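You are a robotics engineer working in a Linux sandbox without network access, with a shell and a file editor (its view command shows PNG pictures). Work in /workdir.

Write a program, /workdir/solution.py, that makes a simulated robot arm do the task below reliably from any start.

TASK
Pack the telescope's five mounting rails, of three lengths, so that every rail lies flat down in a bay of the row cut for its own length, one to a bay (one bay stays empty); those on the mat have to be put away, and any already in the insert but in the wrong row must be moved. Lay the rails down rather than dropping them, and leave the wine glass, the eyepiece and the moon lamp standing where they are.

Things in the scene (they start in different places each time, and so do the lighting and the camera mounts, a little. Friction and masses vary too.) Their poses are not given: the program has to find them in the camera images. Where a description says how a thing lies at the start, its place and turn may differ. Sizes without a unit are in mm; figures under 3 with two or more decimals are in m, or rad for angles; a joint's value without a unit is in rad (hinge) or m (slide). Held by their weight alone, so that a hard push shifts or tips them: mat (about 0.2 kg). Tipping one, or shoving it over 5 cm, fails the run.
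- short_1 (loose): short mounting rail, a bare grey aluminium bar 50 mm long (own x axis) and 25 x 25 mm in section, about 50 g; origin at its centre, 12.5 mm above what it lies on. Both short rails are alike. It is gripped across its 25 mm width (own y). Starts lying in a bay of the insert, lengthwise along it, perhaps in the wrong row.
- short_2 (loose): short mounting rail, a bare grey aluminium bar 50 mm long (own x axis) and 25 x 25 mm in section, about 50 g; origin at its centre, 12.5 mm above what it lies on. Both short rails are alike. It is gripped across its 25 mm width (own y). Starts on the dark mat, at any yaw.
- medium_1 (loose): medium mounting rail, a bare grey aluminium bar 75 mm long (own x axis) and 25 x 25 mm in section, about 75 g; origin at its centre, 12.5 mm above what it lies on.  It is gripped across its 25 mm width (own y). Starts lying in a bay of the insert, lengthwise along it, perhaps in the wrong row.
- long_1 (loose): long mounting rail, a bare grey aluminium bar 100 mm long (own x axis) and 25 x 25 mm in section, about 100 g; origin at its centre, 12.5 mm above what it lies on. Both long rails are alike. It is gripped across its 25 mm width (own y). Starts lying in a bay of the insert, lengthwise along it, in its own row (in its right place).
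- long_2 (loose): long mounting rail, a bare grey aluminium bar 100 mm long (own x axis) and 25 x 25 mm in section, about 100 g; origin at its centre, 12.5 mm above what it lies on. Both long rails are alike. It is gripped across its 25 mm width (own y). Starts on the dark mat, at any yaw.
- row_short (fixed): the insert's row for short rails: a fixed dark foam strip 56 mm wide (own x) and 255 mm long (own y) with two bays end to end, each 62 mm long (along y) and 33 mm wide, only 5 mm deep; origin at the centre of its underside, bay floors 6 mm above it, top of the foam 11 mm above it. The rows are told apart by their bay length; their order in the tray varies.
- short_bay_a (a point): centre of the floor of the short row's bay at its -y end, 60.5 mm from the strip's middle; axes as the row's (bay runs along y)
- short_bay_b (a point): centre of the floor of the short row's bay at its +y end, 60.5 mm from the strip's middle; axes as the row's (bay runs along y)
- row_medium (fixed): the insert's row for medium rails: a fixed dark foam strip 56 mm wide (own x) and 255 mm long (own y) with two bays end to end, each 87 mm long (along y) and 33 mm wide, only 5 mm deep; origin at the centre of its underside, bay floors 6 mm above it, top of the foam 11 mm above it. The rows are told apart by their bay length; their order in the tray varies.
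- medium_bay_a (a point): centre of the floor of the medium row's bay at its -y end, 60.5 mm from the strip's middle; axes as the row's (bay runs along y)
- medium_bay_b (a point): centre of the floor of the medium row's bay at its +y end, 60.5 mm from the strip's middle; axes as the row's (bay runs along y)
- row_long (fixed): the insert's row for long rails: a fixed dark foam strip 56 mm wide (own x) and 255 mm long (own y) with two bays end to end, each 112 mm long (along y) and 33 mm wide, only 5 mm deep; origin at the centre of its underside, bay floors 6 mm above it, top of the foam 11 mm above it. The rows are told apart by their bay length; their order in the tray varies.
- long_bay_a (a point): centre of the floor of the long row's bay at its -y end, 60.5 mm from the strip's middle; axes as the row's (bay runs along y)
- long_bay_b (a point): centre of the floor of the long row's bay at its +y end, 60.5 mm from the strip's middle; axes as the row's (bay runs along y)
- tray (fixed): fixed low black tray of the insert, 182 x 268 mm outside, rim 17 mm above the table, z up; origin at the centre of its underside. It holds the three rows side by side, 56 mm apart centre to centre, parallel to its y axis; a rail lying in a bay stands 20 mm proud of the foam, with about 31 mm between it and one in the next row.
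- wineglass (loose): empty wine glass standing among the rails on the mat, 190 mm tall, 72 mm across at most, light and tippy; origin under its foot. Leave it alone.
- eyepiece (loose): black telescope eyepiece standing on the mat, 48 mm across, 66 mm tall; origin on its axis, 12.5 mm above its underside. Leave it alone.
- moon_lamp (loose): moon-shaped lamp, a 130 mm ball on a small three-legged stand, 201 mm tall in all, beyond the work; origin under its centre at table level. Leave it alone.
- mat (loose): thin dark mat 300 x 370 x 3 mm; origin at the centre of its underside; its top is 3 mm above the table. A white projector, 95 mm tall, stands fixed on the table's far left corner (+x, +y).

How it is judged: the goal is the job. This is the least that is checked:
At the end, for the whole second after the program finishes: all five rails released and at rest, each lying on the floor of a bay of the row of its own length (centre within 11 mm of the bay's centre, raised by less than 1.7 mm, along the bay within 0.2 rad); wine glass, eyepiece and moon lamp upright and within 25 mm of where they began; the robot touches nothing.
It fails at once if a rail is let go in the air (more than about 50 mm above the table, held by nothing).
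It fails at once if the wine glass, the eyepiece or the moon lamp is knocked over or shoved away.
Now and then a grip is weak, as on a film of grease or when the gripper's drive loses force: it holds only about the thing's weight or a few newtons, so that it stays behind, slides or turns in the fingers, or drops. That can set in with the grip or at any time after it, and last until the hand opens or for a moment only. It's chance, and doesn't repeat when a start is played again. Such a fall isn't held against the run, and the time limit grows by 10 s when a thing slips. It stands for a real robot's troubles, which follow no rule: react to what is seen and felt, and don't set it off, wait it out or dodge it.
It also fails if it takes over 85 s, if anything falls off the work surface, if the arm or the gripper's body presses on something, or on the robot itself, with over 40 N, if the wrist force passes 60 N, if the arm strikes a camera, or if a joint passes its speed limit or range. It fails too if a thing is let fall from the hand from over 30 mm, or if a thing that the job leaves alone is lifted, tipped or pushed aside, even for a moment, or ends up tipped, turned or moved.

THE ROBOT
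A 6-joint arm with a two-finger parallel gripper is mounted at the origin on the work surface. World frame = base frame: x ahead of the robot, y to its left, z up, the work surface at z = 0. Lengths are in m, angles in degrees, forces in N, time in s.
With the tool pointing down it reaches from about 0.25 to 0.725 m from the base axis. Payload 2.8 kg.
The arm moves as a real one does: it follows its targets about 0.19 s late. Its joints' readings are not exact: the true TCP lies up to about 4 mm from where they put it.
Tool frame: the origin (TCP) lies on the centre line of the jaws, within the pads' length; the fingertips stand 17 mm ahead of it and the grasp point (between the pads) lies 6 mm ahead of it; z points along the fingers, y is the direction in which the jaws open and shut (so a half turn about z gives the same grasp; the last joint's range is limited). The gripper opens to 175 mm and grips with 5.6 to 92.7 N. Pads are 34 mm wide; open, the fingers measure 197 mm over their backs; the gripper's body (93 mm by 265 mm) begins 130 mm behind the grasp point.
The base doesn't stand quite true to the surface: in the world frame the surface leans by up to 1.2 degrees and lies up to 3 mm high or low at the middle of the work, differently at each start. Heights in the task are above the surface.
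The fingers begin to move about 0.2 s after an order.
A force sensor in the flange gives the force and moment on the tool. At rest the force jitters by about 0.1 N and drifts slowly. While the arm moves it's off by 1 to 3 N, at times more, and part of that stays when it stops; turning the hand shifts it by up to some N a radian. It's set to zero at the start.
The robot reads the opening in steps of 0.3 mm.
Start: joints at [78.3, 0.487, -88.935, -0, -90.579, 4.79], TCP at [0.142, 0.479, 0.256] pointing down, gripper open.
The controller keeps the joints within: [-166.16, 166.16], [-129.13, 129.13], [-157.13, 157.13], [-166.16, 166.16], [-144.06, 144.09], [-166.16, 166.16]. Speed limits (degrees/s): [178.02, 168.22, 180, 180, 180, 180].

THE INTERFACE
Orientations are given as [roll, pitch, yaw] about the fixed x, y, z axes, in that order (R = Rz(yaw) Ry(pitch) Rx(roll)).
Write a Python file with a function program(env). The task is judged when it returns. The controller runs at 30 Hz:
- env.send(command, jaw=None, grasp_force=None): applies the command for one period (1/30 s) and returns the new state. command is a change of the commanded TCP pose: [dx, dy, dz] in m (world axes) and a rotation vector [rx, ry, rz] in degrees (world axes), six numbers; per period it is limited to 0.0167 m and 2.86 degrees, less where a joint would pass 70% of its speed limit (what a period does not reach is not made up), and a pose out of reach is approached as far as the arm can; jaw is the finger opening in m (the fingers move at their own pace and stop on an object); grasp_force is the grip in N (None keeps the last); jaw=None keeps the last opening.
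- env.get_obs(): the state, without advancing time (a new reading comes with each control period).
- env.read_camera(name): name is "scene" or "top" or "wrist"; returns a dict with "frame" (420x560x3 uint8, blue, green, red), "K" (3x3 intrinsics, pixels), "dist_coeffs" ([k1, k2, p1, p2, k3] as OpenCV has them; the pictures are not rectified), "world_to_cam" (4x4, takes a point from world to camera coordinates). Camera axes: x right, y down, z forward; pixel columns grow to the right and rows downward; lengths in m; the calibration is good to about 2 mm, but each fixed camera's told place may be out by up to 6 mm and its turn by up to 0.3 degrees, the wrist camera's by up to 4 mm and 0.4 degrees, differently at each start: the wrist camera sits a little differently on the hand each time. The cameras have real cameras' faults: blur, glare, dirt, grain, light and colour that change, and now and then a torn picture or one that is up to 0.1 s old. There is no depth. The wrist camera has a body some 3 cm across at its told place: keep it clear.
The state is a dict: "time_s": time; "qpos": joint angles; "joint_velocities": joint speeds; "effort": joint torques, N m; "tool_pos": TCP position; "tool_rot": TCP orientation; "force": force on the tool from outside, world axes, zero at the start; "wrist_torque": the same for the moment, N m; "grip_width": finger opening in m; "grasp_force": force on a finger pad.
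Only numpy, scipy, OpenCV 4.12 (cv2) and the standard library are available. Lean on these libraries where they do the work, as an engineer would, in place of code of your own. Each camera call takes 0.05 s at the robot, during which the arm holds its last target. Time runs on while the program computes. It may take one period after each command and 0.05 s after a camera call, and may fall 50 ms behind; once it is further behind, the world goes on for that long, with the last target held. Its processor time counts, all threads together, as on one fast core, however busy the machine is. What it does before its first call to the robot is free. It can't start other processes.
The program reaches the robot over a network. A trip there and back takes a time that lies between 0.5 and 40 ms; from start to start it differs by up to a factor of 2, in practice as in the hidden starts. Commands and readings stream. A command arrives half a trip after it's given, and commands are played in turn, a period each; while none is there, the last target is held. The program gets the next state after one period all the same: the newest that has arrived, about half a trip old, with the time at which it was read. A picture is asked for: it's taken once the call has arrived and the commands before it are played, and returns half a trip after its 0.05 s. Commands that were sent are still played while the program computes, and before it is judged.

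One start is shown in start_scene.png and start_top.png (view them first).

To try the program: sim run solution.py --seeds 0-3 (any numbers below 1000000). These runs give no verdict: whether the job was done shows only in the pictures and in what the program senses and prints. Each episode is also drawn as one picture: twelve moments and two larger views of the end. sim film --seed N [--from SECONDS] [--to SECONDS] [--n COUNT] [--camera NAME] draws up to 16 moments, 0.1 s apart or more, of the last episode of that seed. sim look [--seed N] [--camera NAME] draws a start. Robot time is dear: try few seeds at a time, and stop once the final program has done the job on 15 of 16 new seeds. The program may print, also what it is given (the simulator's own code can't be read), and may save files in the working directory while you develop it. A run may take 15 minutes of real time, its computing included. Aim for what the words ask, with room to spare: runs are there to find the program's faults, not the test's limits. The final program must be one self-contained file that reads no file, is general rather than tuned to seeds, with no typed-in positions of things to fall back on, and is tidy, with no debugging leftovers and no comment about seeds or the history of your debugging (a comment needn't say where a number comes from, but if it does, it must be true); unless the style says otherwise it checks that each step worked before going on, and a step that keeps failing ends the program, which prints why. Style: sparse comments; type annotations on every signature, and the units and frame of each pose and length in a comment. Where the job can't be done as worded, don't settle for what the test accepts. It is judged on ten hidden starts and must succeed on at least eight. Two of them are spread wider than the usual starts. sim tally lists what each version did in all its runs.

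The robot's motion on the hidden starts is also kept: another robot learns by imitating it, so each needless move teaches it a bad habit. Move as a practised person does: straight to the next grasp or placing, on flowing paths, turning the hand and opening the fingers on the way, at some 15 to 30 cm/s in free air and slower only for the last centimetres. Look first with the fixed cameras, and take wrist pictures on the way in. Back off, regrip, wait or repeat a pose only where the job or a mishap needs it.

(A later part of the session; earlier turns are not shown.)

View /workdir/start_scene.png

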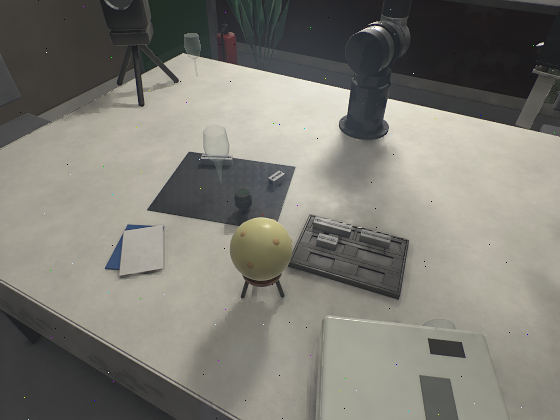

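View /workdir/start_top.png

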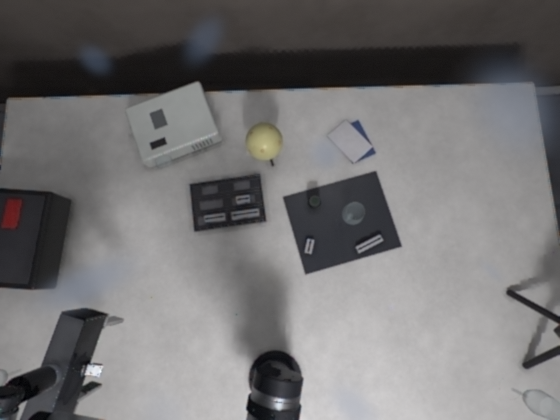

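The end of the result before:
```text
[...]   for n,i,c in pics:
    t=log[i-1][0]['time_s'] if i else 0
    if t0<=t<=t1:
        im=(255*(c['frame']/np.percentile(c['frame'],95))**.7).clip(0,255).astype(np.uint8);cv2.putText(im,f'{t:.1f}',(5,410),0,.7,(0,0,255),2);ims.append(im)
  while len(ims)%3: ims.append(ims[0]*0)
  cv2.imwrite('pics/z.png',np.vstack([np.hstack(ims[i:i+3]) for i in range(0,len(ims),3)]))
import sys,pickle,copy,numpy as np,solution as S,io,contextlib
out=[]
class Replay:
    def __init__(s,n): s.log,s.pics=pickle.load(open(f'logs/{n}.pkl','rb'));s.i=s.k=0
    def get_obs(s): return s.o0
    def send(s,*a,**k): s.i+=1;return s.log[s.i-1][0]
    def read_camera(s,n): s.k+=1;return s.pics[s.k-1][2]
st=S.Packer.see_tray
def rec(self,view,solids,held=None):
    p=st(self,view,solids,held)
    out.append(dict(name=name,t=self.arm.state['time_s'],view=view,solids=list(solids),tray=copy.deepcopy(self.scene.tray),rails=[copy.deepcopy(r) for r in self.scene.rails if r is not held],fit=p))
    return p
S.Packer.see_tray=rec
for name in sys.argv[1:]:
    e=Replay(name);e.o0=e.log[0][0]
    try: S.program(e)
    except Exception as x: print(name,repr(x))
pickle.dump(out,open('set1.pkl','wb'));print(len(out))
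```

View /workdir/pics/film_28_0.png

```bash
cd /workdir && ls logs pics | head -100; sim tally | tail -20
```

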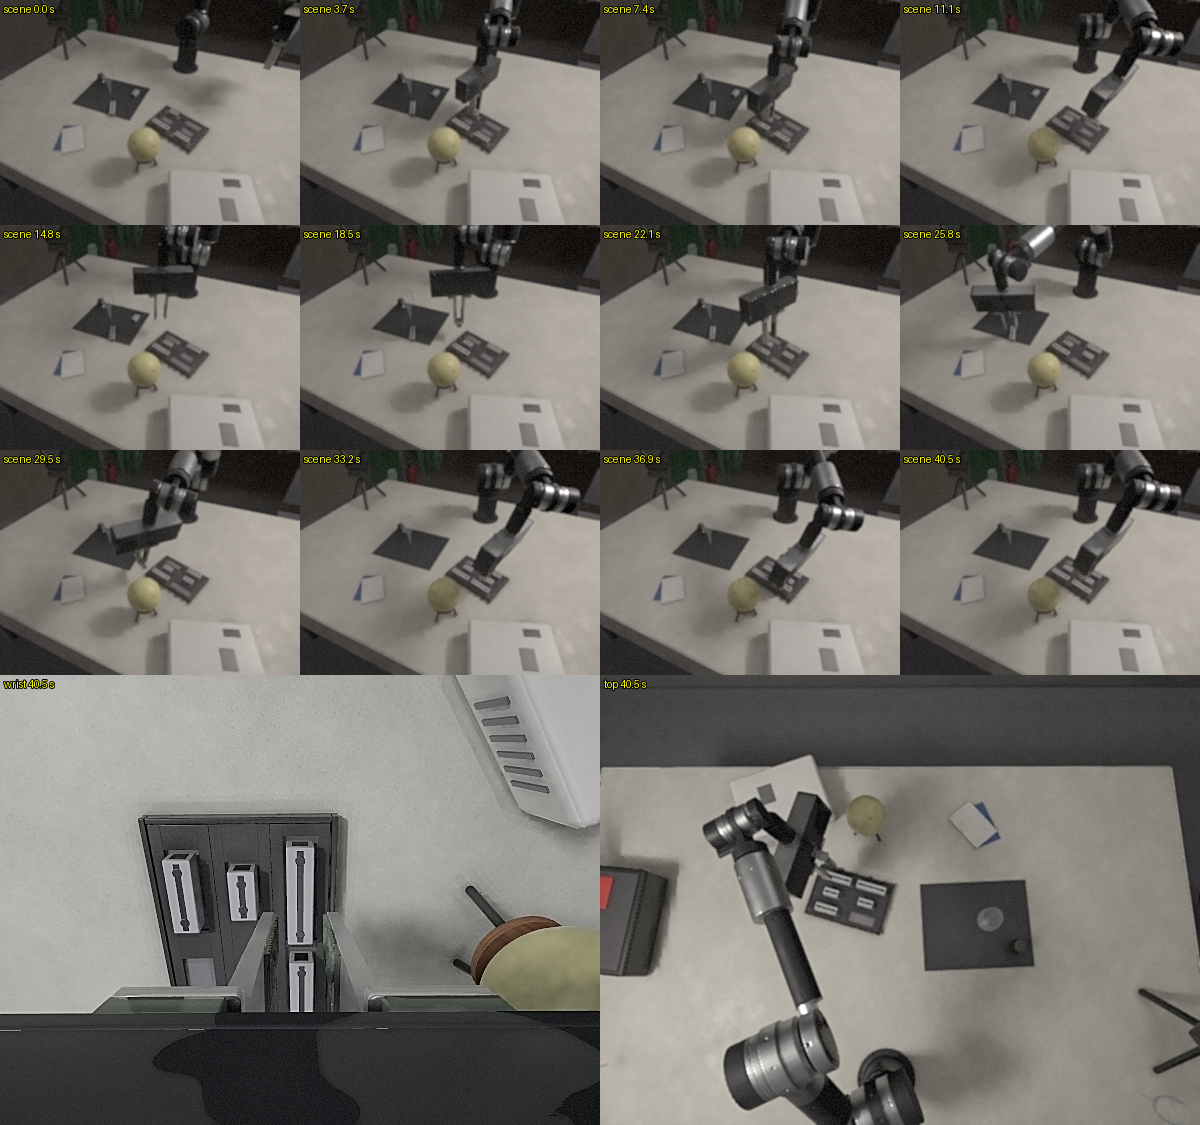

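```text
logs:
174d1.pkl
3a123.pkl
4d030.pkl
55ebd.pkl
ad5e8.pkl
b00fe.pkl
fbe5c.pkl

pics:
film_13_3.png
film_22_0.png
film_25_0.png
film_25_1.png
film_25_2.png
film_28_0.png
film_28_1.png
film_28_2.png
look_1.png
look_2.png
m_scene.png
m_top.png
m_wrist.png
o0.png
o1.png
s.png
t0.png
t1.png
t2.png
t3.png
w.png
z.png
z2.png
version 1, probe.py: 1 runs, on seeds 0; peak wrist force 0 N, highest fall 0 mm, largest shift of a thing to be left alone 0 mm
version 2, probe.py: 11 runs, on seeds 1-11; peak wrist force 0 N, highest fall 0 mm, largest shift of a thing to be left alone 0 mm
version 3, ident.py: 1 runs, on seeds 3; peak wrist force 3 N, highest fall 0 mm, largest shift of a thing to be left alone 0 mm
version 4, probe.py: 8 runs, on seeds 102,110,115,134,147-149,156; peak wrist force 0 N, highest fall 0 mm, largest shift of a thing to be left alone 0 mm
version 5, dbg.py: 1 runs, on seeds 0; peak wrist force 23 N, highest fall 0 mm, largest shift of a thing to be left alone 0 mm
version 6, dbg.py: 3 runs, on seeds 0-2; peak wrist force 17 N, highest fall 0 mm, largest shift of a thing to be left alone 0 mm
version 7, dbg.py: 3 runs, on seeds 0-2; peak wrist force 18 N, highest fall 0 mm, largest shift of a thing to be left alone 0 mm
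The program as it stands hasn't run.
```

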